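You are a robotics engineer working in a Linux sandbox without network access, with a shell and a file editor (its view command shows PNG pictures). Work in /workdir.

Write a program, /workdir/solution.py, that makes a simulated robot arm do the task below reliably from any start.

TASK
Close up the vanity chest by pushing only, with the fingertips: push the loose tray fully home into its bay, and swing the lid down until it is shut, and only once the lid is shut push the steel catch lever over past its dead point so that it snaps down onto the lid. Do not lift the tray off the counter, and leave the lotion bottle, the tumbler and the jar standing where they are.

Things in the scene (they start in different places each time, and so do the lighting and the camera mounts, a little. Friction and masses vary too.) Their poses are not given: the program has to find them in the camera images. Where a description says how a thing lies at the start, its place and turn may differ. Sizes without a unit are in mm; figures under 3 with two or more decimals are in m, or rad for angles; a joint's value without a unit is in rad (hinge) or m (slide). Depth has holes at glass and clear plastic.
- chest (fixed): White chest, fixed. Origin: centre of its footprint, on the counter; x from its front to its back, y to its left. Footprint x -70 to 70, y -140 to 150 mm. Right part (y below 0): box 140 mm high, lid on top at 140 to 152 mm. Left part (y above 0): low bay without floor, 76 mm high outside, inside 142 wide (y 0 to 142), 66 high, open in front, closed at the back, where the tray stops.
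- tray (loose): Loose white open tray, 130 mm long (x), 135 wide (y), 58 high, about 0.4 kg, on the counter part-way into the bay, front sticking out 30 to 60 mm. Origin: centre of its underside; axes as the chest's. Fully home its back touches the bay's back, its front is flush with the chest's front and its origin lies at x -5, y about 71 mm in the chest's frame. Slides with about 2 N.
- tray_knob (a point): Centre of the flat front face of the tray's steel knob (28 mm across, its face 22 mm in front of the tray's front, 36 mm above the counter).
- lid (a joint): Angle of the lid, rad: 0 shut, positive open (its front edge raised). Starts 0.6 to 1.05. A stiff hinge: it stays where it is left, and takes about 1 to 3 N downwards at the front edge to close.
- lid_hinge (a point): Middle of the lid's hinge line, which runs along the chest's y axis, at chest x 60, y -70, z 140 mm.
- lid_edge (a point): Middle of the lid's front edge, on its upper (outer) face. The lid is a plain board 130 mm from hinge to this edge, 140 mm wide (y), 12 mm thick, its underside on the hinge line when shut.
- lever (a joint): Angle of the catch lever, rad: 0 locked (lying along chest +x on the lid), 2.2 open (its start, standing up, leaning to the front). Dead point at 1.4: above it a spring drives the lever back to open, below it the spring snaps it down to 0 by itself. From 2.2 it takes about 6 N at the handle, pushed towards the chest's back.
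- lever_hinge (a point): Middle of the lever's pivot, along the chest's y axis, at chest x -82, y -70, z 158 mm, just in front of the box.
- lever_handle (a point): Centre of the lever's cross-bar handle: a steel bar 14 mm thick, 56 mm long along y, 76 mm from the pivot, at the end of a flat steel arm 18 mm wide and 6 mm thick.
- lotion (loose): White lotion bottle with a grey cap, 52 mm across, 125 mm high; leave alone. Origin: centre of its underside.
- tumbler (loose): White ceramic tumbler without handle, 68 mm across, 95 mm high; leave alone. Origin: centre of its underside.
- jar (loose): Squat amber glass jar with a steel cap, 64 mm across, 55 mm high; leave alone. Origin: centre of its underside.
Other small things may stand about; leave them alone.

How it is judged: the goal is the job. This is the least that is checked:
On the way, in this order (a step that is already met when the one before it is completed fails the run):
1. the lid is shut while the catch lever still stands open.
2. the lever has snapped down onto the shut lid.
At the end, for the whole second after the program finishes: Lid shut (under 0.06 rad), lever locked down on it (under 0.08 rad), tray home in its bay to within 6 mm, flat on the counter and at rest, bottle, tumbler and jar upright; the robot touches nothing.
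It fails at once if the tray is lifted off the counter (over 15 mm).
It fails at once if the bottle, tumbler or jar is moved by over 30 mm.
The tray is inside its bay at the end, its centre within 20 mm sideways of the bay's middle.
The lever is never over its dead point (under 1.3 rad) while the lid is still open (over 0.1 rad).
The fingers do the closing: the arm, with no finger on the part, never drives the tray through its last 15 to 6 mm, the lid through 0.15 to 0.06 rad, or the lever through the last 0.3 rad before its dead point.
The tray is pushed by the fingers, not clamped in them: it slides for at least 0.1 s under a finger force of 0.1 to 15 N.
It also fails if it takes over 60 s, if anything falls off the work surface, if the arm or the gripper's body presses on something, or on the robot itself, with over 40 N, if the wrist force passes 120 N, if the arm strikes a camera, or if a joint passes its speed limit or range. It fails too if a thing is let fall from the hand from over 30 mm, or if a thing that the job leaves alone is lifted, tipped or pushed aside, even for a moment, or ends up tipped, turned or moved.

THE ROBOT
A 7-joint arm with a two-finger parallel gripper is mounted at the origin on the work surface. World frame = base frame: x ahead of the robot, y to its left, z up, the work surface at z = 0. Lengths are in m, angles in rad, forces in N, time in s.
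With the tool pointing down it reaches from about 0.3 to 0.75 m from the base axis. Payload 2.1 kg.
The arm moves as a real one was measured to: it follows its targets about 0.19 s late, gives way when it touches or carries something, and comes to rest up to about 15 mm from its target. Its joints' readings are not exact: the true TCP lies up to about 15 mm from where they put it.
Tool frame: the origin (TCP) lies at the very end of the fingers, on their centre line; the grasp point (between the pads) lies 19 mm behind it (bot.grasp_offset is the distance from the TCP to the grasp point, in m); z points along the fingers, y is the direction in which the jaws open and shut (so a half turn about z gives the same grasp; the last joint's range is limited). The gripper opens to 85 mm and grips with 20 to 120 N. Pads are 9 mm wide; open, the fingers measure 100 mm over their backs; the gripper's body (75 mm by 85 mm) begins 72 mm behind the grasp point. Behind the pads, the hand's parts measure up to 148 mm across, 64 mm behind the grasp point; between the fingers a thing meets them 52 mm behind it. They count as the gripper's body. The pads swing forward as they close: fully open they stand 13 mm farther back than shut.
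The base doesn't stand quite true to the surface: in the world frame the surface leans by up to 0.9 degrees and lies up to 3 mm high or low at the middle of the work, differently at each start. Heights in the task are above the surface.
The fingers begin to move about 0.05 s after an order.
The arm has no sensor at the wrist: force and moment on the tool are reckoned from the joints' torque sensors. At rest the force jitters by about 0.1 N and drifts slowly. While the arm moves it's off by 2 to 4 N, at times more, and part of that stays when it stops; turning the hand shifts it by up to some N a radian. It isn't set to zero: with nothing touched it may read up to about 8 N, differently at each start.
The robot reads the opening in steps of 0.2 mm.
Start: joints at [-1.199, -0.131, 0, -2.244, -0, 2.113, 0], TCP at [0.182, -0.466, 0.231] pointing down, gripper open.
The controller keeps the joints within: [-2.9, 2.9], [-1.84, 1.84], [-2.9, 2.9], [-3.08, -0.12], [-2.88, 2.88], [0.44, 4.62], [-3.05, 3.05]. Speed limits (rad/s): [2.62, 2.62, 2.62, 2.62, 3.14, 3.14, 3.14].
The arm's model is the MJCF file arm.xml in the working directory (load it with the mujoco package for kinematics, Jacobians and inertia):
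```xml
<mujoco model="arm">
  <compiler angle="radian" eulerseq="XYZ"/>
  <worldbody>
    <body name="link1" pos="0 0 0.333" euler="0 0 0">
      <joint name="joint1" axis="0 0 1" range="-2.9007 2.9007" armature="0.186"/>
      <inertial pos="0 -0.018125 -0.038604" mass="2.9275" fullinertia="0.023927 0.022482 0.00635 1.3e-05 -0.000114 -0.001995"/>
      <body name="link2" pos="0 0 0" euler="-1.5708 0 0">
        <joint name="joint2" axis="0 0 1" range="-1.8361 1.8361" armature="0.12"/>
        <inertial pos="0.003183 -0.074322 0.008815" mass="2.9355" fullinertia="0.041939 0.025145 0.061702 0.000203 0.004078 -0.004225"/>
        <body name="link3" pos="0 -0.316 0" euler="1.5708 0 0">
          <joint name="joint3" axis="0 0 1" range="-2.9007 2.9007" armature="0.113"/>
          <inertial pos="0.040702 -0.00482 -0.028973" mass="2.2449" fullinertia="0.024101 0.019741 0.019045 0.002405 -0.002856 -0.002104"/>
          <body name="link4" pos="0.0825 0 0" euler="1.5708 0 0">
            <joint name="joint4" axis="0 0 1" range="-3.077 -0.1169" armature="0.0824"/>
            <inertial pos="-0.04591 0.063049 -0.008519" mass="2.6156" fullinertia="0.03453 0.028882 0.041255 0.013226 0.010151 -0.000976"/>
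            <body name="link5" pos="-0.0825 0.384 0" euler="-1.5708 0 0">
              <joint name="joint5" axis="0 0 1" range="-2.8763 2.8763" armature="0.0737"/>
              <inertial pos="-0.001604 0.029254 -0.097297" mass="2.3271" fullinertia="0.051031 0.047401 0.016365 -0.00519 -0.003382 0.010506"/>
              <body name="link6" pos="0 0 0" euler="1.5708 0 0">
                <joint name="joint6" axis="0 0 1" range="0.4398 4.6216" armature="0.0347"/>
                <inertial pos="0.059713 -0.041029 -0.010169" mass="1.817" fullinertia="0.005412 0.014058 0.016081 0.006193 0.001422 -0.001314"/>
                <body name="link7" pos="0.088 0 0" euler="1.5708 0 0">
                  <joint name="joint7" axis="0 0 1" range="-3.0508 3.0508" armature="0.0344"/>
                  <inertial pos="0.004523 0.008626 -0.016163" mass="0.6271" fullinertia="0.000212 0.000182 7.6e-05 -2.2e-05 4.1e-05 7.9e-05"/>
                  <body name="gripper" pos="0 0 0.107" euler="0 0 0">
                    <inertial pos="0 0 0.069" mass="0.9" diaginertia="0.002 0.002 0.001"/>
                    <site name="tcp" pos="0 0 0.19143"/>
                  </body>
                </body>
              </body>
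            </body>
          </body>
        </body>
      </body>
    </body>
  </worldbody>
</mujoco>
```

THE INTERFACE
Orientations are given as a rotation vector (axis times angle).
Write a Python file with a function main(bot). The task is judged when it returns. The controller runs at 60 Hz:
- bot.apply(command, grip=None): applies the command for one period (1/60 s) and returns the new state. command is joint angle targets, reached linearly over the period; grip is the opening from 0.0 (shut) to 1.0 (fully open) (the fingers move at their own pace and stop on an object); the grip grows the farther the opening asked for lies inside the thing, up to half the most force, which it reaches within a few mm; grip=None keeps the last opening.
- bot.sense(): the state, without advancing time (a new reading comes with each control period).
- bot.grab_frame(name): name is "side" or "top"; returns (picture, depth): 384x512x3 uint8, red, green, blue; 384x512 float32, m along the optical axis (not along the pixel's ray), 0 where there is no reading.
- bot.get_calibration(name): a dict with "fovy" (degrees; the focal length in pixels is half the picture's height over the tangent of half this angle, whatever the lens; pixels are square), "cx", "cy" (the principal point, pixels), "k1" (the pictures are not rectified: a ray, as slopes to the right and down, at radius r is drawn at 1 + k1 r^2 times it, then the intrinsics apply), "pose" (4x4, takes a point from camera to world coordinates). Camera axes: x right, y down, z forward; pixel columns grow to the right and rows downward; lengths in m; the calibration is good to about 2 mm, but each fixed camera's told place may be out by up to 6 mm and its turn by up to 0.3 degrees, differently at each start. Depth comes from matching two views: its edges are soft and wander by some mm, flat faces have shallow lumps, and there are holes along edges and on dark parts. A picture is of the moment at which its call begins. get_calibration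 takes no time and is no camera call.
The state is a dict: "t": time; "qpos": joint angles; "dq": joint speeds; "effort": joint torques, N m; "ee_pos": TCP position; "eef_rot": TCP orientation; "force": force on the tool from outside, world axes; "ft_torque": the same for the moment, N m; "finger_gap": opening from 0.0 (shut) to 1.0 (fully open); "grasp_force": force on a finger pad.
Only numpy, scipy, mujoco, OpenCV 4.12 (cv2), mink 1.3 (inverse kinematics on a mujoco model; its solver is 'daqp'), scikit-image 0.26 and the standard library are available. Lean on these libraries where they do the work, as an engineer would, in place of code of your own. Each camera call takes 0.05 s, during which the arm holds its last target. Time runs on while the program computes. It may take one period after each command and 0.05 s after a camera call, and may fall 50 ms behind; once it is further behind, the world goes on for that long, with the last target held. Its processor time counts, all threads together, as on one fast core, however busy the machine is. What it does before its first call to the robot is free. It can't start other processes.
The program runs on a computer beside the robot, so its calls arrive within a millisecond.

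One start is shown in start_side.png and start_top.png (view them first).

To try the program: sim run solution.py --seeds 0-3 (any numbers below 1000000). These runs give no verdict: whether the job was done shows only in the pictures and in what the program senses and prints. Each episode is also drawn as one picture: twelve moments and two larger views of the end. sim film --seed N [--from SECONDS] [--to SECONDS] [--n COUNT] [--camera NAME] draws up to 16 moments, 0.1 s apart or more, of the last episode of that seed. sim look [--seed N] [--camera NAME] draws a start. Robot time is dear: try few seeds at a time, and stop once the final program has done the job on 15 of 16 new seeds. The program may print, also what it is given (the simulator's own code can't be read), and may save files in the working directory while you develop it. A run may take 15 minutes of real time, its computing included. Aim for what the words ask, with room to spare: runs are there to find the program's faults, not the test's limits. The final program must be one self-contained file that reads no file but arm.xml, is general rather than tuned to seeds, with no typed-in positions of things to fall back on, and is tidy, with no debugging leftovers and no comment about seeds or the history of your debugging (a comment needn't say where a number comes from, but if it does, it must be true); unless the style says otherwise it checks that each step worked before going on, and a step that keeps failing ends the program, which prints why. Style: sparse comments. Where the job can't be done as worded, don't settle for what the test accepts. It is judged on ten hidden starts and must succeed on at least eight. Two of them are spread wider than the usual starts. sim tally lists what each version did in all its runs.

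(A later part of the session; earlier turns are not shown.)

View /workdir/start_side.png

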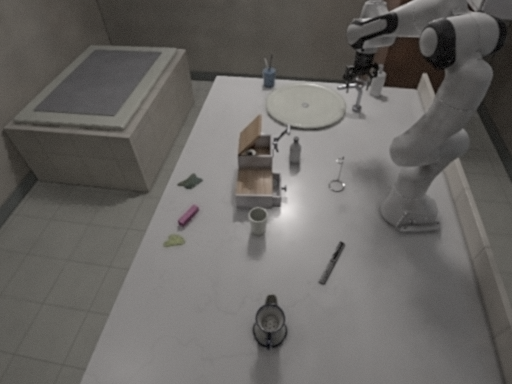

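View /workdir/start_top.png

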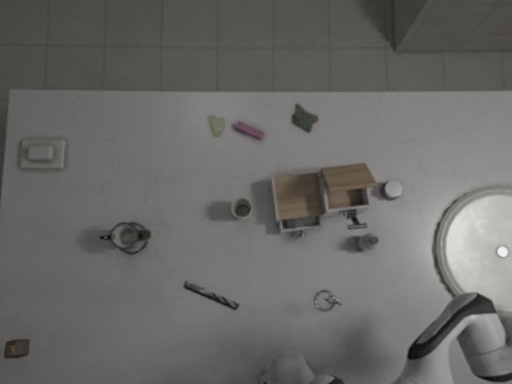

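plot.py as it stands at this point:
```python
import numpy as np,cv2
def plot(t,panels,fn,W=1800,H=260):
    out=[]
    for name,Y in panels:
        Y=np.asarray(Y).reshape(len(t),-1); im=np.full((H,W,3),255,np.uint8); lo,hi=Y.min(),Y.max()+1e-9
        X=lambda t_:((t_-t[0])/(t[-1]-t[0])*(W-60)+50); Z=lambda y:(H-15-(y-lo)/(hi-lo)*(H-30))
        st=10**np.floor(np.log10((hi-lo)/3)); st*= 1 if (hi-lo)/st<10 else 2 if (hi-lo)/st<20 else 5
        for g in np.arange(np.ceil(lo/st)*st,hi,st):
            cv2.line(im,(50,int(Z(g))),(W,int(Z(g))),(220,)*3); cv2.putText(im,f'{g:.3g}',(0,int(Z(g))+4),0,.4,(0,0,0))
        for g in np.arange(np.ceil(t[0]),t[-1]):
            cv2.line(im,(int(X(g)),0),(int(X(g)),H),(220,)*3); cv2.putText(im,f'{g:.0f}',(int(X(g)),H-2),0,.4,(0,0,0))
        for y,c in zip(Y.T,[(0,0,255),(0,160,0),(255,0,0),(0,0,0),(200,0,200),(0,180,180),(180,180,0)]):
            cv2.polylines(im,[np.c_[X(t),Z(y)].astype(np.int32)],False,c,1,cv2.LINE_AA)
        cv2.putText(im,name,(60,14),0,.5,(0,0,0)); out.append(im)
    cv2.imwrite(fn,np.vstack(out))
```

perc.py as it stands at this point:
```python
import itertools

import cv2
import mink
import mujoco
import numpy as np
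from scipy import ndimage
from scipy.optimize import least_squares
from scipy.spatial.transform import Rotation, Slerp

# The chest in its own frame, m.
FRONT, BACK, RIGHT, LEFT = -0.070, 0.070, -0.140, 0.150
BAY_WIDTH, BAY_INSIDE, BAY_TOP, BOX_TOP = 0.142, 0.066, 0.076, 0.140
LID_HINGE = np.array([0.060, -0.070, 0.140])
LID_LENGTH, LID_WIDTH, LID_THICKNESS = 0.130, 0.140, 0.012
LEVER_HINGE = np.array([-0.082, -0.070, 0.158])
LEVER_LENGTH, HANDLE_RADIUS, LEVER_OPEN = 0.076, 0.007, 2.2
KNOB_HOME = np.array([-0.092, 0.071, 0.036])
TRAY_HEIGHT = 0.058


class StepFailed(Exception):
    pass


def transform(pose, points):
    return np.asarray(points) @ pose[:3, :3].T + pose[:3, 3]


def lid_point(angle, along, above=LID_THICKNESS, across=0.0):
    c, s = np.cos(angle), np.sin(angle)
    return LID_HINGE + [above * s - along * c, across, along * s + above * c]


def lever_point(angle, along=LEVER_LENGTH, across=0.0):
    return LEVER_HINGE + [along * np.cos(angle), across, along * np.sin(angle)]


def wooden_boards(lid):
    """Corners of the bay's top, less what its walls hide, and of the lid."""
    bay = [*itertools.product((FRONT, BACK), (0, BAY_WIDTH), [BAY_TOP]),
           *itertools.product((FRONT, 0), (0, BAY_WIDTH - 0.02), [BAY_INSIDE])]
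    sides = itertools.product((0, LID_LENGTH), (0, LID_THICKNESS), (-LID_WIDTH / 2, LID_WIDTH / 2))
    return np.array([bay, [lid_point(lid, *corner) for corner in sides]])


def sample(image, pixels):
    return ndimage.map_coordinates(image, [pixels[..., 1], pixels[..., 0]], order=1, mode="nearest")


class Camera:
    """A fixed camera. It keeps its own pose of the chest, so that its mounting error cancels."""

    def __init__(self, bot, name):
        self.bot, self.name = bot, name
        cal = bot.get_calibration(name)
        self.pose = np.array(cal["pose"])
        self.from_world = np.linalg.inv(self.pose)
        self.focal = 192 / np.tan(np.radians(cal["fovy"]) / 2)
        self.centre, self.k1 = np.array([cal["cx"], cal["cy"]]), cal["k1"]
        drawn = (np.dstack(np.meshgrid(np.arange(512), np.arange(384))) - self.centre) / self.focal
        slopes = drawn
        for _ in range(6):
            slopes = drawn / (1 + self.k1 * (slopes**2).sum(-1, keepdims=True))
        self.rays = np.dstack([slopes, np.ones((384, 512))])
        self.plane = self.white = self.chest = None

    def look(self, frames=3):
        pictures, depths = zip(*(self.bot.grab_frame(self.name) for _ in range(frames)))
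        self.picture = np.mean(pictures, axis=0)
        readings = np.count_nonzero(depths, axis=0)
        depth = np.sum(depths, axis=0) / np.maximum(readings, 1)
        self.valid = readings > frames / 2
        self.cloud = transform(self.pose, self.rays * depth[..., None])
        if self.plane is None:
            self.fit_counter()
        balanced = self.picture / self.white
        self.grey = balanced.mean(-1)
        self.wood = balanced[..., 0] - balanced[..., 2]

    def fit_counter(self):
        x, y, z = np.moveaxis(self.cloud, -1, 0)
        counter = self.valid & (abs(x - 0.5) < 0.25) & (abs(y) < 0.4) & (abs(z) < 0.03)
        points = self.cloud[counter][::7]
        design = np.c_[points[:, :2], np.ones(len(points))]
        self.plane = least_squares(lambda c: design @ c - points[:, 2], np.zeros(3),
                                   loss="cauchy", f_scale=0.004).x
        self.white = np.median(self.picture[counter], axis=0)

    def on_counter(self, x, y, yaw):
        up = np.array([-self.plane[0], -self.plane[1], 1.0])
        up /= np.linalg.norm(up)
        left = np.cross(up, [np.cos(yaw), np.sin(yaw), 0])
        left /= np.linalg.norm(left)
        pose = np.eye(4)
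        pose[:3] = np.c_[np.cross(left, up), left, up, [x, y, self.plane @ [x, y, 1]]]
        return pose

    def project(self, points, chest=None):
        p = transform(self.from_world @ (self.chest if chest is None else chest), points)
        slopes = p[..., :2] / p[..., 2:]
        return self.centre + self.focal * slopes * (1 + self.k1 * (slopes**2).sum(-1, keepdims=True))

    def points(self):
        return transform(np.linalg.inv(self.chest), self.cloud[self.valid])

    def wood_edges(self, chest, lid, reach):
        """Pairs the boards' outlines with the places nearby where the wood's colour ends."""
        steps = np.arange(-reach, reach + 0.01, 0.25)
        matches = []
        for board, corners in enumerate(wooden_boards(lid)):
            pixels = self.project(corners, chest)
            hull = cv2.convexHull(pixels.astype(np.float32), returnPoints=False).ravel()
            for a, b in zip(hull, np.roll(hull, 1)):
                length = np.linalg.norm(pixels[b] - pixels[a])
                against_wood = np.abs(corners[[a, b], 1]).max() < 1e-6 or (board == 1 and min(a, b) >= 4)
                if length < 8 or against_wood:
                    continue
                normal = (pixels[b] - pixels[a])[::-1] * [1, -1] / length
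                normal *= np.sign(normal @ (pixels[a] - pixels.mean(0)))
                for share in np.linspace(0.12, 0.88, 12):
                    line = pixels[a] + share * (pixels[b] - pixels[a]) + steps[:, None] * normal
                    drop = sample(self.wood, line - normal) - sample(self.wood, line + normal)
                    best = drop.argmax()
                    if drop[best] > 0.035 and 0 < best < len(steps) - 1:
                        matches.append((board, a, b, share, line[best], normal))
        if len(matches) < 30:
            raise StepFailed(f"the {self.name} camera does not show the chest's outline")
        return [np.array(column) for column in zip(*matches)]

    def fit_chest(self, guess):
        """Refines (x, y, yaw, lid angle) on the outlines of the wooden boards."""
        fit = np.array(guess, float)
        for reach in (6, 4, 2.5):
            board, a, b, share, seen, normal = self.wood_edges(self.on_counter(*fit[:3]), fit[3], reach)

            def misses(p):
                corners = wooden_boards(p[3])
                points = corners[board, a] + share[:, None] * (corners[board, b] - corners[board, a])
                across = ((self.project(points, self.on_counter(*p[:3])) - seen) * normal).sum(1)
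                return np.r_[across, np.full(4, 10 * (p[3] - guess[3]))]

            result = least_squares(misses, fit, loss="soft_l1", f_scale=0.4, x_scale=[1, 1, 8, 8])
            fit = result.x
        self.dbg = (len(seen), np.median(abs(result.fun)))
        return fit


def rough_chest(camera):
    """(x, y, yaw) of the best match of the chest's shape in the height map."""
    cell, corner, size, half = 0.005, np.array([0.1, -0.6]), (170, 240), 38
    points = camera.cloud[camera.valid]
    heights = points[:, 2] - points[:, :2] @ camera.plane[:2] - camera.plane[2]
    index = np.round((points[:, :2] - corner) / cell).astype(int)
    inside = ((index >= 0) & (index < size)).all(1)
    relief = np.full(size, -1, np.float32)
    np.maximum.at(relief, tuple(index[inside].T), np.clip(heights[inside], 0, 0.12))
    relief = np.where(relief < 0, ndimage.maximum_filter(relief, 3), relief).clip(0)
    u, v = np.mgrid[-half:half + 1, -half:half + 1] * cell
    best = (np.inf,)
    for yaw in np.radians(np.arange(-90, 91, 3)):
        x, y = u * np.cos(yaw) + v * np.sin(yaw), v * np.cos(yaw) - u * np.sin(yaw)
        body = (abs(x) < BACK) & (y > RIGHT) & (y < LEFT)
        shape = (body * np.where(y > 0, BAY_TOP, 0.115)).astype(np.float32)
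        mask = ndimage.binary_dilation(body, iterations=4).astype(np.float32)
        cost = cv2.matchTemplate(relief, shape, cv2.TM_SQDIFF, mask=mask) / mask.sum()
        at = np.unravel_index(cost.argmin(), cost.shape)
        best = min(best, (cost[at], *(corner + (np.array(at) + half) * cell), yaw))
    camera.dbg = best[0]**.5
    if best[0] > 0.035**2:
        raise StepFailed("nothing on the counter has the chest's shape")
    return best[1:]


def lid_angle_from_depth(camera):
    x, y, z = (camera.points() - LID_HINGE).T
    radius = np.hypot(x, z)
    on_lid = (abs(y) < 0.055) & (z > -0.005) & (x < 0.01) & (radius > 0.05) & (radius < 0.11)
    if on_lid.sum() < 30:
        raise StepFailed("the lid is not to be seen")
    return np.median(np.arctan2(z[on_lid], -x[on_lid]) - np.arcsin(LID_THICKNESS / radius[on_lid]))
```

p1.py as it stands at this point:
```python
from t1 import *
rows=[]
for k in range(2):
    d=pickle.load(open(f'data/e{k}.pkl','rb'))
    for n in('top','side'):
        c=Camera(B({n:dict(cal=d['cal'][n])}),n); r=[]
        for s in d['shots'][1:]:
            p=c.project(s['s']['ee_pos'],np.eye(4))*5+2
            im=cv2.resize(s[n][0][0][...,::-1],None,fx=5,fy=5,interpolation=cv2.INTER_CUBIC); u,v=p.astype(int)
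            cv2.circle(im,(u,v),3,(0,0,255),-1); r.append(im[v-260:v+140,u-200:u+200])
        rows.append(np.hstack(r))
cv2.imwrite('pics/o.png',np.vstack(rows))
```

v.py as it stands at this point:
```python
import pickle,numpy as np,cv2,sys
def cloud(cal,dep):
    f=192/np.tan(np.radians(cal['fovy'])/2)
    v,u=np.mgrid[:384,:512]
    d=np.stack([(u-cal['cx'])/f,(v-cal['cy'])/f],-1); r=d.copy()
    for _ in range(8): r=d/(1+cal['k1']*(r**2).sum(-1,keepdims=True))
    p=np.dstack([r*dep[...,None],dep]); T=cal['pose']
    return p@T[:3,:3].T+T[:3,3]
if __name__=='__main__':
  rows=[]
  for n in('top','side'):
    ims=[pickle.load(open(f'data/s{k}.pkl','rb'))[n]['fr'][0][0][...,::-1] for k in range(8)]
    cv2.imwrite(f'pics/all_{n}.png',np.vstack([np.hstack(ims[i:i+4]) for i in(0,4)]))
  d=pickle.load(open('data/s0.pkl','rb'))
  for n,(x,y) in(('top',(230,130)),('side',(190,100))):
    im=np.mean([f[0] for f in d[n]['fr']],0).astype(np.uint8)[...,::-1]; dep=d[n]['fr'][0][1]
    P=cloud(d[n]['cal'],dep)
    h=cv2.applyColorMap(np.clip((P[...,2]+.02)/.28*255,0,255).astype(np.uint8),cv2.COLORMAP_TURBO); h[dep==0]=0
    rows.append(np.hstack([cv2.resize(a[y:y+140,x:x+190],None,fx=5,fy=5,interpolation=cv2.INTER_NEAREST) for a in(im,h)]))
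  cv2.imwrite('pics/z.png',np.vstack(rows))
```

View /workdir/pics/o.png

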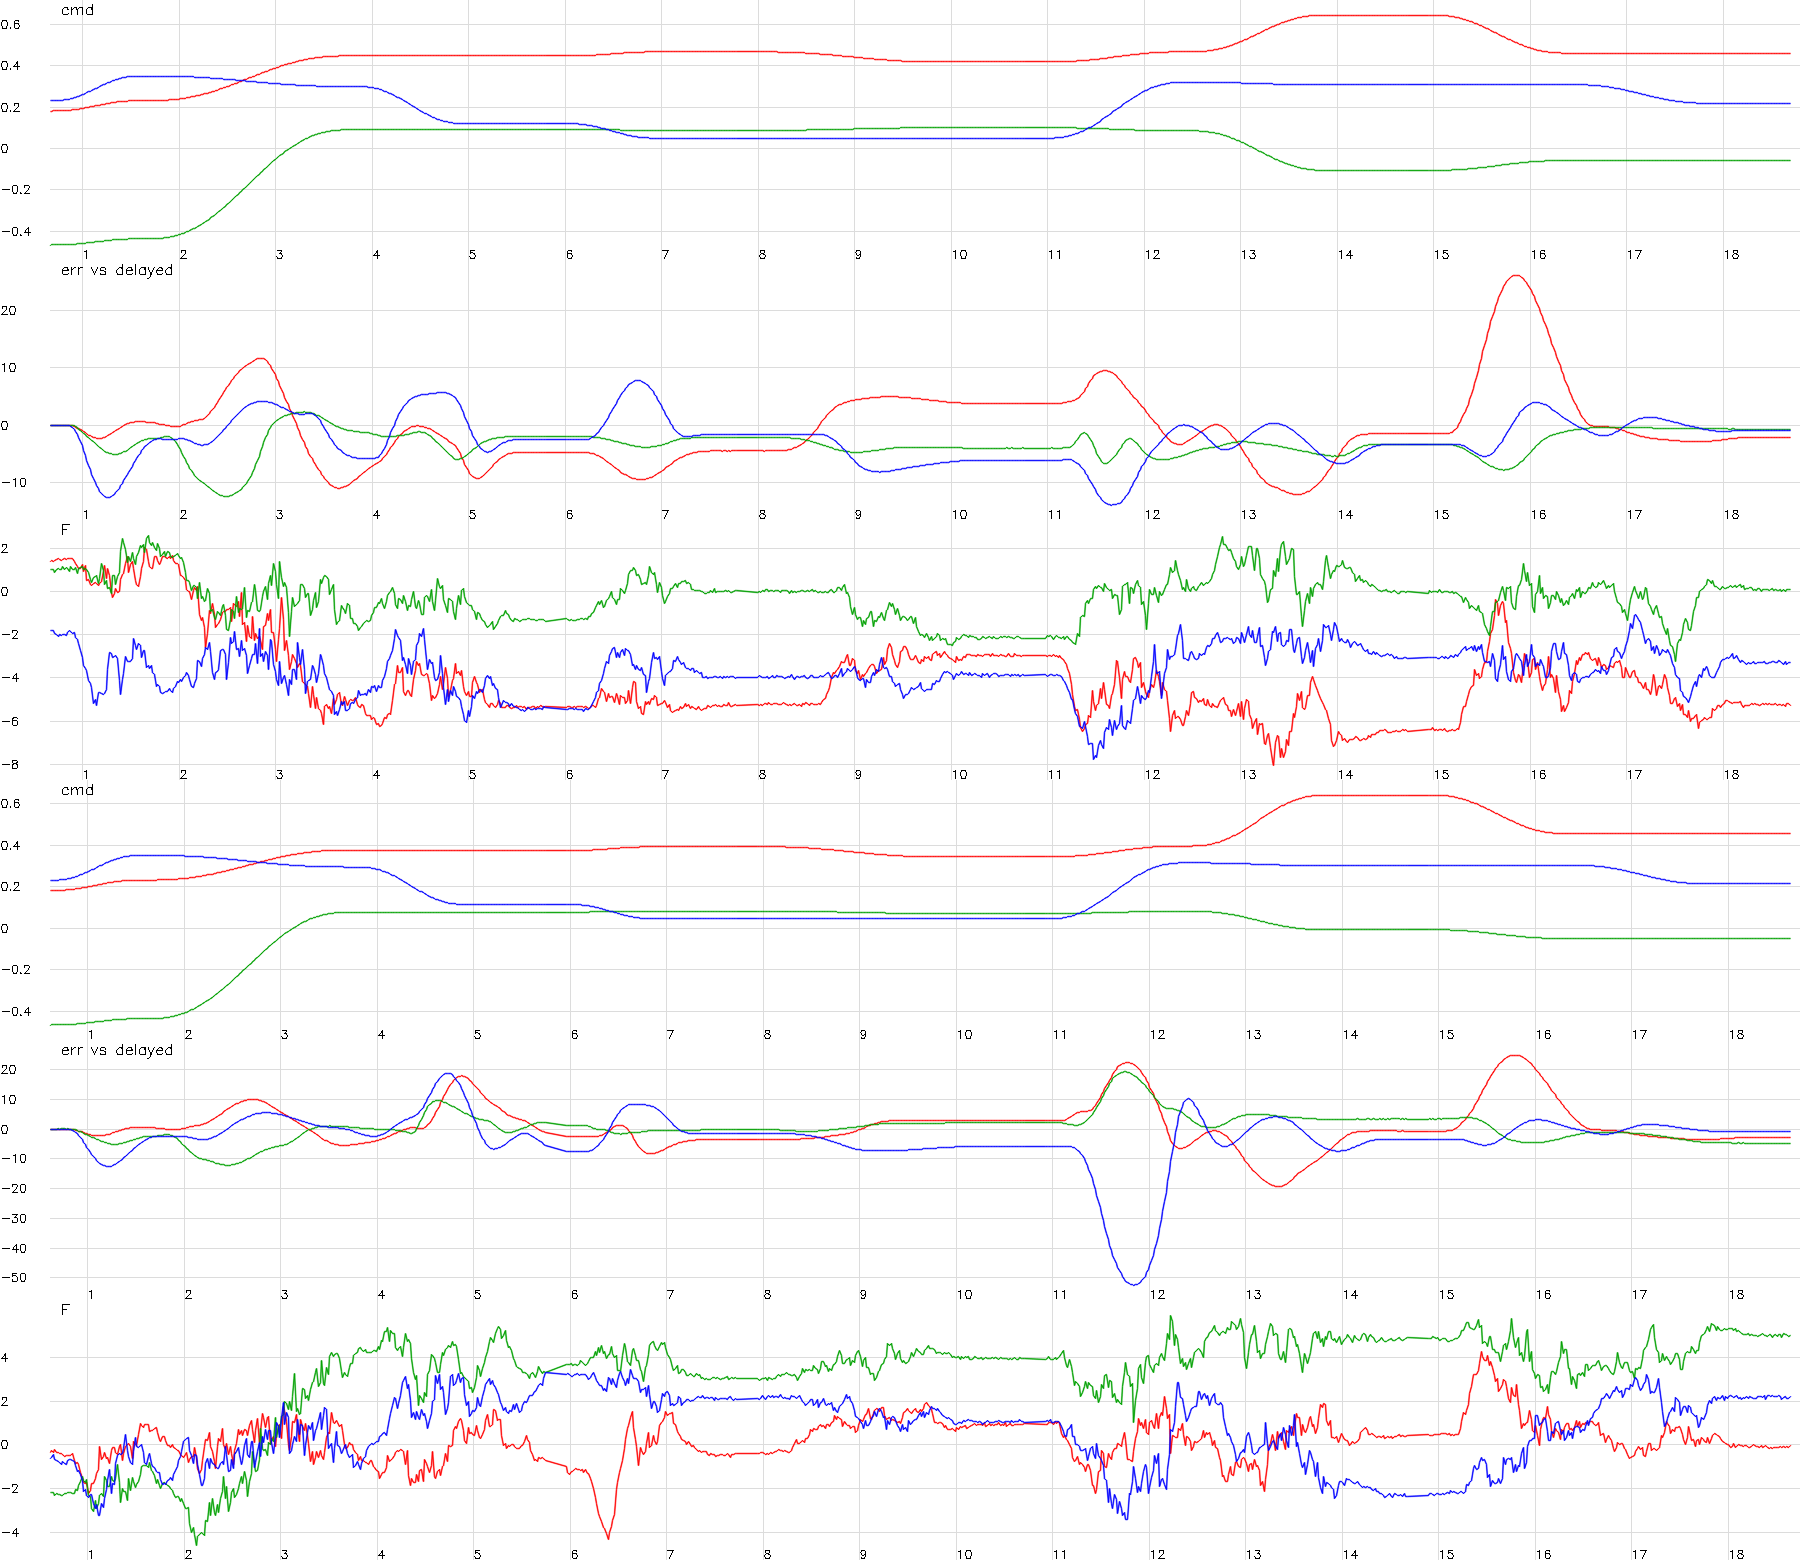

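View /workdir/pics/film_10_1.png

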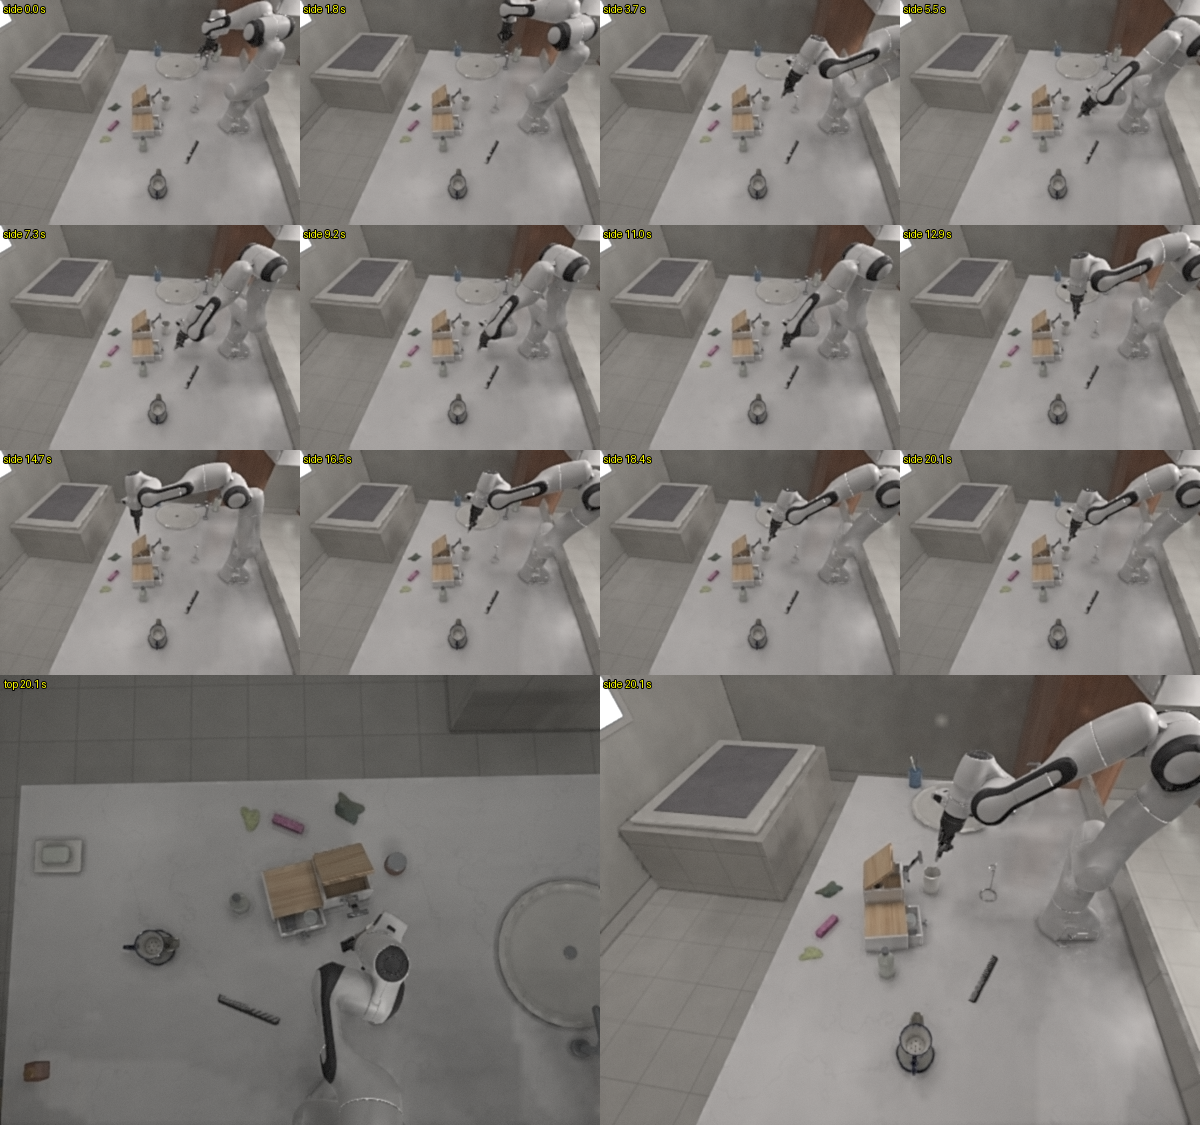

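```bash
cd /workdir; python - <<'E'
s=open('perc.py').read()
s=s.replace("import itertools\n",'"""Closes the vanity chest with the fingertips: tray, then lid, then catch lever."""\nimport itertools\nfrom collections import deque\n',1)
s=s.replace("        self.dbg = (len(seen), np.median(abs(result.fun)))\n","").replace("    camera.dbg = best[0]**.5\n","").replace("0.035**2","0.045**2")
s=s.replace("        self.grey = balanced.mean(-1)\n","")
s=s.replace("TRAY_HEIGHT = 0.058\n",'''
RATE, LAG_STEPS = 60, 11
PAD_HALF_WIDTH = 0.0045
GRIP = 0.15  # Parted a little, the tips make a broader pusher, still narrower than the knob.
TILT = 0.15  # Leaning the hand away keeps its body clear of the chest.
CLEAR_HEIGHT = 0.31
TRIES = 3
X, Y, Z = np.eye(3)
''').replace("FRONT, BACK, RIGHT","FRONT, BACK, RIGHT").replace("BAY_WIDTH, BAY_INSIDE, BAY_TOP, BOX_TOP = 0.142, 0.066, 0.076, 0.140","BAY_WIDTH, BAY_INSIDE, BAY_TOP = 0.142, 0.066, 0.076")
s+='''

def lever_cover(camera, angle):
    """How much of the lid's wood is hidden where the lever would lie at this angle, 0 to 1."""
    lever = [lever_point(angle, along) for along in np.linspace(0.035, LEVER_LENGTH, 6)]
    lever += [lever_point(angle, across=across) for across in np.linspace(-0.02, 0.02, 6)]
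    bare = [lid_point(0, along, across=across) for along in (0.02, 0.03, 0.04) for across in (-0.04, 0, 0.04)]
    hidden, wood = (np.median(sample(camera.wood, camera.project(p))) for p in (lever, bare))
    return 1 - hidden / max(wood, 0.02)


def lever_stands(camera):
    x, y, z = (camera.points() - LEVER_HINGE).T
    return np.count_nonzero((abs(y) < 0.035) & (z > 0.025) & (z < 0.085) & (x > -0.06) & (x < 0))


class Arm:
    """Moves the fingertips in the chest's frame."""

    def __init__(self, bot, chest):
        self.bot, self.chest = bot, chest
        model = mujoco.MjModel.from_xml_path("arm.xml")
        self.config = mink.Configuration(model)
        self.tool = mink.FrameTask("tcp", "site", position_cost=1.0, orientation_cost=0.3)
        self.posture = mink.PostureTask(model, cost=[0, 0, 0.01, 0, 0.01, 0, 0])
        self.posture.set_target(np.zeros(7))
        self.limits = [mink.ConfigurationLimit(model, min_distance_from_limits=0.08),
                       mink.VelocityLimit(model, {f"joint{i}": 1.6 for i in range(1, 8)})]
        self.state = bot.sense()
        self.config.update(self.state["qpos"])
        self.offset = np.zeros(3)  # Where the joints put the tips, less where they are.
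        self.trim = np.zeros(3)  # Makes up for the arm's friction and sag.
        self.target, self.rotation = self.tip(), Rotation.from_rotvec(self.state["eef_rot"])
        self.targets = deque([self.target] * LAG_STEPS, LAG_STEPS)
        self.tips = deque([self.target] * LAG_STEPS, LAG_STEPS)
        self.forces = deque([self.state["force"]] * 5, 5)

    def tip(self):
        return (self.state["ee_pos"] - self.chest[:3, 3]) @ self.chest[:3, :3] - self.offset

    def force(self):
        return np.mean(self.forces, axis=0) @ self.chest[:3, :3]

    def step(self, target, free=1.0):
        """One control period; the trim is updated only along the free axes."""
        if np.linalg.norm(target - self.targets[0]) < 0.012:
            miss = self.targets[0] - self.tip()
            self.trim = np.clip(self.trim + free * miss * 2.5 / RATE, -0.015, 0.015)
        self.target = target
        self.tool.set_target(mink.SE3.from_rotation_and_translation(
            mink.SO3(self.rotation.as_quat(scalar_first=True)),
            transform(self.chest, target + self.offset + self.trim)))
        speed = mink.solve_ik(self.config, [self.tool, self.posture], 1 / RATE, "daqp", 1e-5,
                              limits=self.limits)
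        self.config.integrate_inplace(speed, 1 / RATE)
        self.state = self.bot.apply(self.config.q, grip=GRIP)
        self.targets.append(target)
        self.tips.append(self.tip())
        self.forces.append(self.state["force"])

    def wait(self, seconds, free=1.0):
        for _ in range(round(seconds * RATE)):
            self.step(self.target, free)

    def follow(self, points, speed, tilt=None, free=1.0, most_force=25.0):
        """Follows a line through the points, easing in and out."""
        points = np.vstack([self.target, points])
        along = np.r_[0, np.cumsum(np.linalg.norm(np.diff(points, axis=0), axis=1) + 1e-9)]
        goal = self.rotation
        if tilt is not None:
            goal = Rotation.from_matrix(self.chest[:3, :3]) * Rotation.from_euler("xy", [np.pi, -tilt])
        turn = Slerp([0, 1], Rotation.concatenate([self.rotation, goal]))
        seconds = max(along[-1] / speed, (goal * self.rotation.inv()).magnitude() / 0.7, 0.5)
        unloaded = self.force()
        for share in (1 - np.cos(np.linspace(0, np.pi, round(seconds * RATE)))) / 2:
            self.rotation = turn(share)
            self.step(np.array([np.interp(share * along[-1], along, axis) for axis in points.T]), free)
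            if np.linalg.norm(self.force() - unloaded) > most_force:
                self.target = self.tip()
                self.wait(0.3, free=0)
                raise StepFailed("the hand met something in its way")

    def push(self, direction, distance, speed, force):
        """Pushes until the tips stall against this force, eases off, and returns where they stalled."""
        start, unloaded, free = self.target, self.force(), 1 - abs(direction)
        for travel in np.arange(0, distance, speed / RATE):
            load = (unloaded - self.force()) @ direction
            stalled = (self.tips[-1] - self.tips[0]) @ direction < 0.5 * speed * LAG_STEPS / RATE
            if (load > force and stalled) or load > 2 * force:
                stop = self.tip()
                self.target = self.target + direction * ((stop - self.target) @ direction)
                return stop
            self.step(start + travel * direction, free * (load < force / 2))
        raise StepFailed("the fingertips met no stop where there should be one")

    def calibrate(self, error):
        """Shifts the chest's frame by an error found by touch, without moving the arm."""
        self.offset = self.offset + error
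        self.target = self.target - error
        for history in (self.targets, self.tips):
            history.extend([point - error for point in history])

    def rise(self):
        self.follow([*self.target[:2], max(CLEAR_HEIGHT, self.target[2])], 0.2, free=0, most_force=35.0)


class Job:
    def __init__(self, bot):
        self.top, self.side = self.cameras = Camera(bot, "top"), Camera(bot, "side")
        self.bot, self.arm, self.lid = bot, None, None

    def find_chest(self):
        for camera in self.cameras:
            camera.look()
        place = rough_chest(self.top)
        self.top.chest = self.top.on_counter(*place)
        fit = [*place, lid_angle_from_depth(self.top)]
        for camera in self.cameras:
            fit = camera.fit_chest(fit)
            camera.chest = camera.on_counter(*fit[:3])
        if np.linalg.norm(self.top.chest[:2, 3] - self.side.chest[:2, 3]) > 0.03:
            raise StepFailed("the cameras disagree about the chest's place")
        chest = (self.top.chest + self.side.chest) / 2
        chest[:3, :3] = Rotation.from_matrix(chest[:3, :3]).as_matrix()
        self.lid = fit[3]
        self.arm = Arm(self.bot, chest)
        print(f"chest at {chest[:2, 3].round(3)}, turned {fit[2]:.2f} rad, lid at {self.lid:.2f} rad")

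    def stand_back_and_look(self):
        arm = self.arm
        arm.rise()
        arm.follow([-0.19, LEVER_HINGE[1], CLEAR_HEIGHT], 0.2, TILT)
        arm.wait(0.3)
        for camera in self.cameras:
            camera.look()

    def push_tray(self):
        arm, lane, start = self.arm, KNOB_HOME[1], KNOB_HOME[0] - 0.105
        arm.rise()
        arm.follow([start, lane, CLEAR_HEIGHT], 0.3, TILT)
        arm.follow([start, lane, 0.035], 0.2)
        arm.wait(0.5)
        arm.calibrate(Z * arm.push(-Z, 0.075, 0.025, 5.0))
        height = KNOB_HOME[2] - 0.007
        arm.follow([start, lane, height], 0.06, free=0)
        arm.wait(0.5)
        knob = arm.push(X, 0.15, 0.03, 9.0)[0]
        # Feeling for the bay's top, just above the tray, shows whether the tray is flush.
        arm.follow([knob - 0.01, lane, height], 0.05, free=0)
        arm.follow([knob - 0.01, lane, BAY_INSIDE], 0.06)
        arm.wait(0.3)
        front = arm.push(X, 0.11, 0.025, 7.0)[0]
        arm.calibrate(X * (front + PAD_HALF_WIDTH - FRONT))
        arm.follow(arm.target - 0.03 * X, 0.06, free=0)
        proud = front - knob - (FRONT - KNOB_HOME[0])
        print(f"tray {proud * 1000:.1f} mm from flush", arm.offset.round(4))
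        if proud > 0.004:
            raise StepFailed("the tray stopped short of home")

    def shut_lid(self):
        arm, radius = self.arm, 0.105
        arc = [lid_point(angle, radius) + PAD_HALF_WIDTH * X
               for angle in np.linspace(self.lid + 0.25, 0.12, 20)]
        arm.rise()
        arm.follow([*arc[0][:2], CLEAR_HEIGHT], 0.2, 0.0)
        arm.follow(arc[0], 0.1)
        arm.wait(0.3)
        arm.follow(arc, 0.05, free=Y, most_force=18.0)
        stop = arm.push(-Z, 0.06, 0.02, 7.0)
        felt = (stop[2] - lid_point(0, radius)[2]) / radius
        self.stand_back_and_look()
        self.lid = lid_angle_from_depth(self.top)
        print("lid", felt, self.lid, lid_angle_from_depth(self.side), self.side.fit_chest([*self.side.chest[:2, 3], np.arctan2(self.side.chest[1, 0], self.side.chest[0, 0]), self.lid]))
        print("lever", [(lever_stands(c), lever_cover(c, 0)) for c in self.cameras])
        if felt > 0.07:
            raise StepFailed("the lid stopped short")

    def snap_lever(self):
        arm = self.arm
        grip = np.array([-HANDLE_RADIUS - PAD_HALF_WIDTH, 0, -0.013])
        arc = [lever_point(angle) + grip for angle in np.linspace(LEVER_OPEN, 1.1, 20)]
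        start = arc[0] - 0.025 * X
        arm.follow([*start[:2], 0.26], 0.15, TILT)
        arm.follow(start, 0.1)
        arm.wait(0.4)
        arm.follow(arc, 0.035, free=Y, most_force=20.0)
        arm.wait(0.5, free=0)
        self.stand_back_and_look()
        print("lever", [(lever_stands(c), lever_cover(c, 0)) for c in self.cameras])


def attempt(step):
    for _ in range(TRIES):
        try:
            return step()
        except StepFailed as failure:
            print(f"{step.__name__}: {failure}")
    raise StepFailed(f"{step.__name__} failed {TRIES} times")


def main(bot):
    job = Job(bot)
    try:
        for step in (job.find_chest, job.push_tray, job.shut_lid, job.snap_lever):
            attempt(step)
    except StepFailed as failure:
        print(f"Stopping: {failure}")
        return
    print("The chest is closed.")
'''
open('solution.py','w').write(s)
E
cat > tail.py <<'E'


_main = main
_step, _look = Arm.step, Camera.look
LOG, SHOTS = [], []
def _s(self, target, free=1.0):
    _step(self, target, free)
    LOG.append(np.r_[self.state['t'], target, self.tip(), self.state['force'] @ self.chest[:3, :3], self.trim, self.config.q, self.state['finger_gap'], self.state['grasp_force']])
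def _l(self, *a, **k):
    _look(self, *a, **k)
    SHOTS.append(dict(name=self.name, t=self.bot.sense()['t'], picture=self.picture.astype(np.float32), cloud=self.cloud.astype(np.float32), valid=self.valid))
_push = Arm.push
def _p(self, *a, **k):
    r = _push(self, *a, **k)
    SHOTS.append(dict(name='touch', t=self.state['t'], tip=r, frame=self.bot.grab_frame('side')[0])) if TOUCH else None
    return r
TOUCH = False
Arm.step, Camera.look, Arm.push = _s, _l, _p
CAMS = {}
_ci = Camera.__init__
def _c(self, bot, name):
    _ci(self, bot, name); CAMS[name] = self
Camera.__init__ = _c
def main(bot):
    import pickle, glob
    try:
        _main(bot)
    finally:
        k = len(glob.glob('data/r*.pkl'))
        print('log', k)
        pickle.dump(dict(log=np.array(LOG), shots=SHOTS, cal={n: bot.get_calibration(n) for n in CAMS},
                         cams={n: (c.chest, c.plane, c.white) for n, c in CAMS.items()}), open(f'data/r{k}.pkl', 'wb'))
E
cat > pl.py <<'E'
from plot import *
import pickle,sys
L=pickle.load(open(f'data/r{sys.argv[1]}.pkl','rb'))['log']
e=np.clip((L[:,4:7]-L[np.maximum(np.arange(len(L))-11,0),1:4])*1e3,-25,25)
plot(L[:,0],[('tip',np.clip(L[:,4:7],-.25,.35)),('err vs delayed',e),('F',L[:,7:10]),('trim',L[:,10:13]*1e3),('q',L[:,13:20]),('gap',np.clip(L[:,20],0,.3))],'pics/o.png')
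E
cat > kin.py <<'E'
import solution as S, numpy as np, mujoco, itertools
from scipy.spatial.transform import Rotation as R
m=mujoco.MjModel.from_xml_path('arm.xml'); d=mujoco.MjData(m)
class Bot:
    def __init__(s): s.q=np.array([-1.199,-0.131,0,-2.244,0,2.113,0]); s.Q=[]
    def sense(s):
        d.qpos=s.q; mujoco.mj_kinematics(m,d)
        return dict(t=len(s.Q)/60,qpos=s.q,ee_pos=d.site_xpos[0].copy(),eef_rot=R.from_matrix(d.site_xmat[0].reshape(3,3)).as_rotvec(),force=np.zeros(3))
    def apply(s,q,grip=None): s.q=q.copy(); s.Q.append(s.q); return s.sense()
for x,y,yaw in itertools.product((.53,.69),(-.17,.3),(-.45,.45)):
    C=np.eye(4); C[:3,:3]=R.from_euler('z',yaw).as_matrix(); C[:2,3]=x,y
    b=Bot(); a=S.Arm(b,C); E=[]
    a.rise()
    for p,v,t in [([-.197,.071,.31],.3,.15),([-.197,.071,0.0],.2,.15),([-.09,.071,.03],.1,.15),([-.11,.071,.31],.2,.15),([.05,-.07,.31],.2,0),([.05,-.07,.25],.1,0),([-.04,-.07,.15],.1,0),([-.19,-.07,.31],.2,.15),([-.16,-.07,.2],.1,.15)]:
        a.follow(p,v,t,free=0); a.wait(.1,0); E.append((np.linalg.norm(a.tip()-p)*1e3,(R.from_rotvec(a.state['eef_rot'])*a.rotation.inv()).magnitude()*1e2))
    Q=np.array(b.Q); print(x,y,yaw,np.array(E).T.round(0).astype(int).tolist(),'\n   ',Q.min(0).round(1),Q.max(0).round(1),(abs(np.diff(Q,axis=0)).max(0)*60).round(1))
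E
python kin.py
```

```text
0.53 -0.17 -0.45 [[0, 0, 0, 0, 0, 0, 0, 0, 0], [0, 0, 0, 0, 0, 0, 0, 0, 0]] 
    [-1.2 -0.8 -0.2 -2.9 -0.4  1.9 -0. ] [ 0.1  0.2  0.1 -1.7  0.   3.1  0.8] [1.3 1.2 1.2 1.  1.2 1.2 0.9]
0.53 -0.17 0.45 [[0, 0, 0, 0, 0, 0, 0, 0, 0], [0, 0, 0, 0, 0, 0, 0, 0, 0]] 
    [-1.2 -0.7 -0.1 -2.9 -0.   1.8 -1.5] [-0.3  0.3  0.1 -1.5  0.6  2.9  0. ] [0.7 1.1 0.9 1.3 1.1 1.1 0.9]
0.53 0.3 -0.45 [[0, 0, 0, 0, 0, 0, 0, 0, 0], [0, 0, 0, 0, 0, 0, 0, 0, 0]] 
    [-1.2 -1.  -0.1 -2.7 -0.2  1.8 -0. ] [ 1.   0.5  0.1 -1.7  0.   2.6  1.5] [1.6 1.  0.2 0.8 0.3 0.7 1.3]
0.53 0.3 0.45 [[0, 0, 0, 0, 0, 0, 0, 0, 0], [0, 0, 0, 0, 0, 0, 0, 0, 0]] 
    [-1.2 -1.1 -0.2 -2.8 -0.2  1.8 -0.1] [ 0.9  0.3  0.  -1.5  0.   3.   0.4] [1.6 1.1 0.7 1.2 0.5 1.  0.7]
0.69 -0.17 -0.45 [[0, 0, 0, 0, 0, 0, 0, 0, 0], [0, 0, 0, 0, 0, 0, 0, 0, 0]] 
    [-1.2 -0.5 -0.1 -2.4 -0.1  1.5 -0. ] [ 0.1  0.8  0.  -0.7  0.   2.9  0.5] [1.1 1.  0.2 1.6 0.1 0.8 0.5]
0.69 -0.17 0.45 [[0, 0, 0, 0, 19, 9, 0, 0, 0], [0, 0, 0, 0, 6, 3, 0, 0, 0]] 
    [-1.2 -0.3 -0.  -2.4 -0.   1.5 -1.1] [-0.3  1.   0.2 -0.5  0.2  2.8  0. ] [0.6 1.1 0.4 1.6 0.2 1.  0.6]
0.69 0.3 -0.45 [[0, 0, 0, 0, 0, 0, 0, 0, 0], [0, 0, 0, 0, 0, 0, 0, 0, 0]] 
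    [-1.2 -0.8 -0.1 -2.6 -0.2  1.6 -0. ] [ 0.8  0.8  0.  -0.9  0.   2.4  1.3] [1.4 0.9 0.1 1.  0.2 0.7 1.1]
0.69 0.3 0.45 [[0, 0, 0, 0, 25, 16, 35, 103, 108], [0, 0, 0, 0, 9, 5, 12, 33, 36]] 
    [-1.2 -0.8 -0.  -2.6 -0.   1.  -0.2] [ 0.5  1.3  0.  -0.2  0.   2.9  0.2] [1.4 1.1 0.  1.6 0.  0.8 0.4]
```

```bash
cd /workdir; python - <<'E'
s=open('solution.py').read()
s=s.replace('''        self.config = mink.Configuration(model)
''','''        model.jnt_range[3, 1] = -0.55  # Out of reach, the hand leans before the elbow locks straight.
        self.config = mink.Configuration(model)
''').replace("orientation_cost=0.3","orientation_cost=0.06").replace("[0, 0, 0.01, 0, 0.01, 0, 0]","[0, 0, 0.002, 0, 0.002, 0, 0]").replace('"daqp", 1e-5','"daqp", 1e-6')
s=s.replace('''    def rise(self):
        self.follow([*self.target[:2], max(CLEAR_HEIGHT, self.target[2])], 0.2, free=0, most_force=35.0)
''','''    def rise(self):
        if self.target[2] < CLEAR_HEIGHT - 0.01:
            self.follow([*self.target[:2], CLEAR_HEIGHT], 0.22, free=0)

    def travel(self, x, y, tilt):
        """Rises clear of everything and swings round the base to above this place."""
        self.rise()
        ends = transform(self.chest, [self.target, [x, y, CLEAR_HEIGHT]])
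        polar = np.c_[np.hypot(ends[:, 0], ends[:, 1]), np.arctan2(ends[:, 1], ends[:, 0]), ends[:, 2]]
        radius, bearing, z = np.linspace(*polar, 30).T
        path = np.c_[radius * np.cos(bearing), radius * np.sin(bearing), z]
        self.follow(transform(np.linalg.inv(self.chest), path), 0.26, tilt)
''')
s=s.replace('''        arm.rise()
        arm.follow([-0.19, LEVER_HINGE[1], CLEAR_HEIGHT], 0.2, TILT)''','''        arm.travel(-0.19, LEVER_HINGE[1], TILT)''')
s=s.replace('''        arm.rise()
        arm.follow([start, lane, CLEAR_HEIGHT], 0.3, TILT)''','''        arm.travel(start, lane, TILT)''')
s=s.replace('''        arm.rise()
        arm.follow([*arc[0][:2], CLEAR_HEIGHT], 0.2, 0.0)''','''        arm.travel(*arc[0][:2], 0.0)''')
open('solution.py','w').write(s)
s=open('kin.py').read()
s=s.replace("a.follow(p,v,t,free=0);","(a.travel(p[0],p[1],t) if p[2]==.31 else a.follow(p,v,t,free=0));")
open('kin.py','w').write(s)
E
python kin.py; python - <<'E'
from v import *
d=pickle.load(open('data/s0.pkl','rb'))
for n in('side','top'):
    dep=d[n]['fr'][0][1];P=cloud(d[n]['cal'],dep)[dep>0]
    m=(P[:,0]<-.13)&(P[:,2]>.02); print(n,m.sum(),P[m].min(0) if m.any() else '',P[m].max(0) if m.any() else '')
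    m=(P[:,0]>.15)&(P[:,0]<.32)&(abs(P[:,1]+.1)<.12)&(P[:,2]>.02)&(P[:,2]<.3); print(P[m].max(0) if m.any() else '')
E
cat solution.py tail.py | sed 's/^TOUCH = False/TOUCH = True/' > dev.py; sim run dev.py --seeds 0; python pl.py 0
```

View /workdir/pics/o.png

```text
0.53 -0.17 -0.45 [[2, 2, 2, 5, 3, 3, 3, 3, 3], [0, 0, 0, 0, 0, 0, 0, 0, 0]] 
    [-1.2 -0.8 -0.2 -2.9 -0.5  1.9 -0. ] [ 0.1  0.2  0.1 -1.7  0.   3.1  0.8] [1.2 1.6 1.3 1.6 1.3 1.2 1. ]
0.53 -0.17 0.45 [[4, 4, 4, 4, 2, 2, 2, 3, 3], [0, 0, 0, 0, 0, 0, 0, 0, 0]] 
    [-1.2 -0.7 -0.1 -2.9 -0.   1.8 -1.5] [-0.3  0.3  0.1 -1.5  0.6  2.9  0. ] [0.7 1.4 0.9 1.6 1.1 1.1 1. ]
0.53 0.3 -0.45 [[2, 2, 2, 5, 3, 3, 3, 4, 4], [0, 0, 0, 0, 0, 0, 0, 0, 0]] 
    [-1.2 -0.3 -0.1 -2.4 -0.2  1.9 -0. ] [ 1.   0.5  0.1 -1.7  0.   2.6  1.5] [0.8 0.7 0.2 0.8 0.4 0.9 1.1]
0.53 0.3 0.45 [[2, 2, 2, 5, 3, 3, 3, 3, 3], [0, 0, 0, 0, 0, 0, 0, 0, 0]] 
    [-1.2 -0.6 -0.2 -2.8 -0.2  1.8 -0.1] [ 0.9  0.3  0.  -1.4  0.   3.   0.4] [0.9 1.6 0.7 1.6 0.5 1.1 0.6]
0.69 -0.17 -0.45 [[2, 2, 2, 5, 3, 3, 3, 3, 3], [0, 0, 0, 0, 1, 0, 0, 0, 0]] 
    [-1.2 -0.3 -0.1 -2.4 -0.1  1.5 -0. ] [ 0.1  0.8  0.  -0.6  0.   2.9  0.5] [1.1 1.3 1.  1.6 0.3 1.5 0.6]
0.69 -0.17 0.45 [[3, 3, 3, 4, 2, 2, 2, 3, 3], [0, 0, 0, 0, 14, 7, 0, 0, 0]] 
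    [-1.2 -0.2 -0.1 -2.4 -0.   1.6 -1.1] [-0.3  1.   0.2 -0.6  0.2  2.8  0. ] [1.6 1.2 1.5 1.6 0.7 1.3 0.9]
0.69 0.3 -0.45 [[3, 3, 3, 5, 3, 3, 3, 4, 4], [0, 0, 0, 0, 0, 0, 0, 0, 0]] 
    [-1.2 -0.2 -0.1 -2.2 -0.2  1.6 -0. ] [ 0.8  0.8  0.  -0.8  0.   2.4  1.3] [0.7 1.  0.1 1.5 0.4 0.8 0.9]
0.69 0.3 0.45 [[3, 3, 3, 5, 1, 2, 3, 3, 3], [0, 0, 0, 0, 17, 11, 0, 0, 0]] 
    [-1.2 -0.2 -0.3 -2.4 -0.   1.6 -0.2] [ 0.5  1.   0.  -0.6  0.1  2.9  0.1] [1.6 1.3 1.6 1.6 0.5 1.6 0.4]
side 5468 [-0.77886042 -1.33293148  0.02000127] [-0.1300298   0.51923008  0.62640472]
[ 0.22801383 -0.17212357  0.07030312]
top 0  
[ 0.27059019 -0.09931506  0.06293793]
seed 0: ran (32.62 s, 0.17 s of it while the program computed)
  peaks (forces smoothed over 0.04 s; joint_speed as a share of its limit): {'wrist_N': 11.14, 'joint_speed': 0.51}
  printed:
    chest at [ 0.64  -0.032], turned -0.25 rad, lid at 0.73 rad
    tray 0.6 mm from flush [0.0058 0.     0.0113]
    lid 0.006125948187697089 0.022777395463923697 -0.012064260936418839 [ 0.63490796 -0.03382289 -0.25401599 -0.0213142 ]
    lever [(np.int64(36), np.float64(-0.023655450275357426)), (np.int64(12), np.float64(-0.14161104438007954))]
    lever [(np.int64(0), np.float64(1.0267349912257917)), (np.int64(0), np.float64(1.4629487118714446))]
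    The chest is closed.
    log 0
seed 0 drawn, picture: /workdir/pics/film_11_0.png
1 run
```

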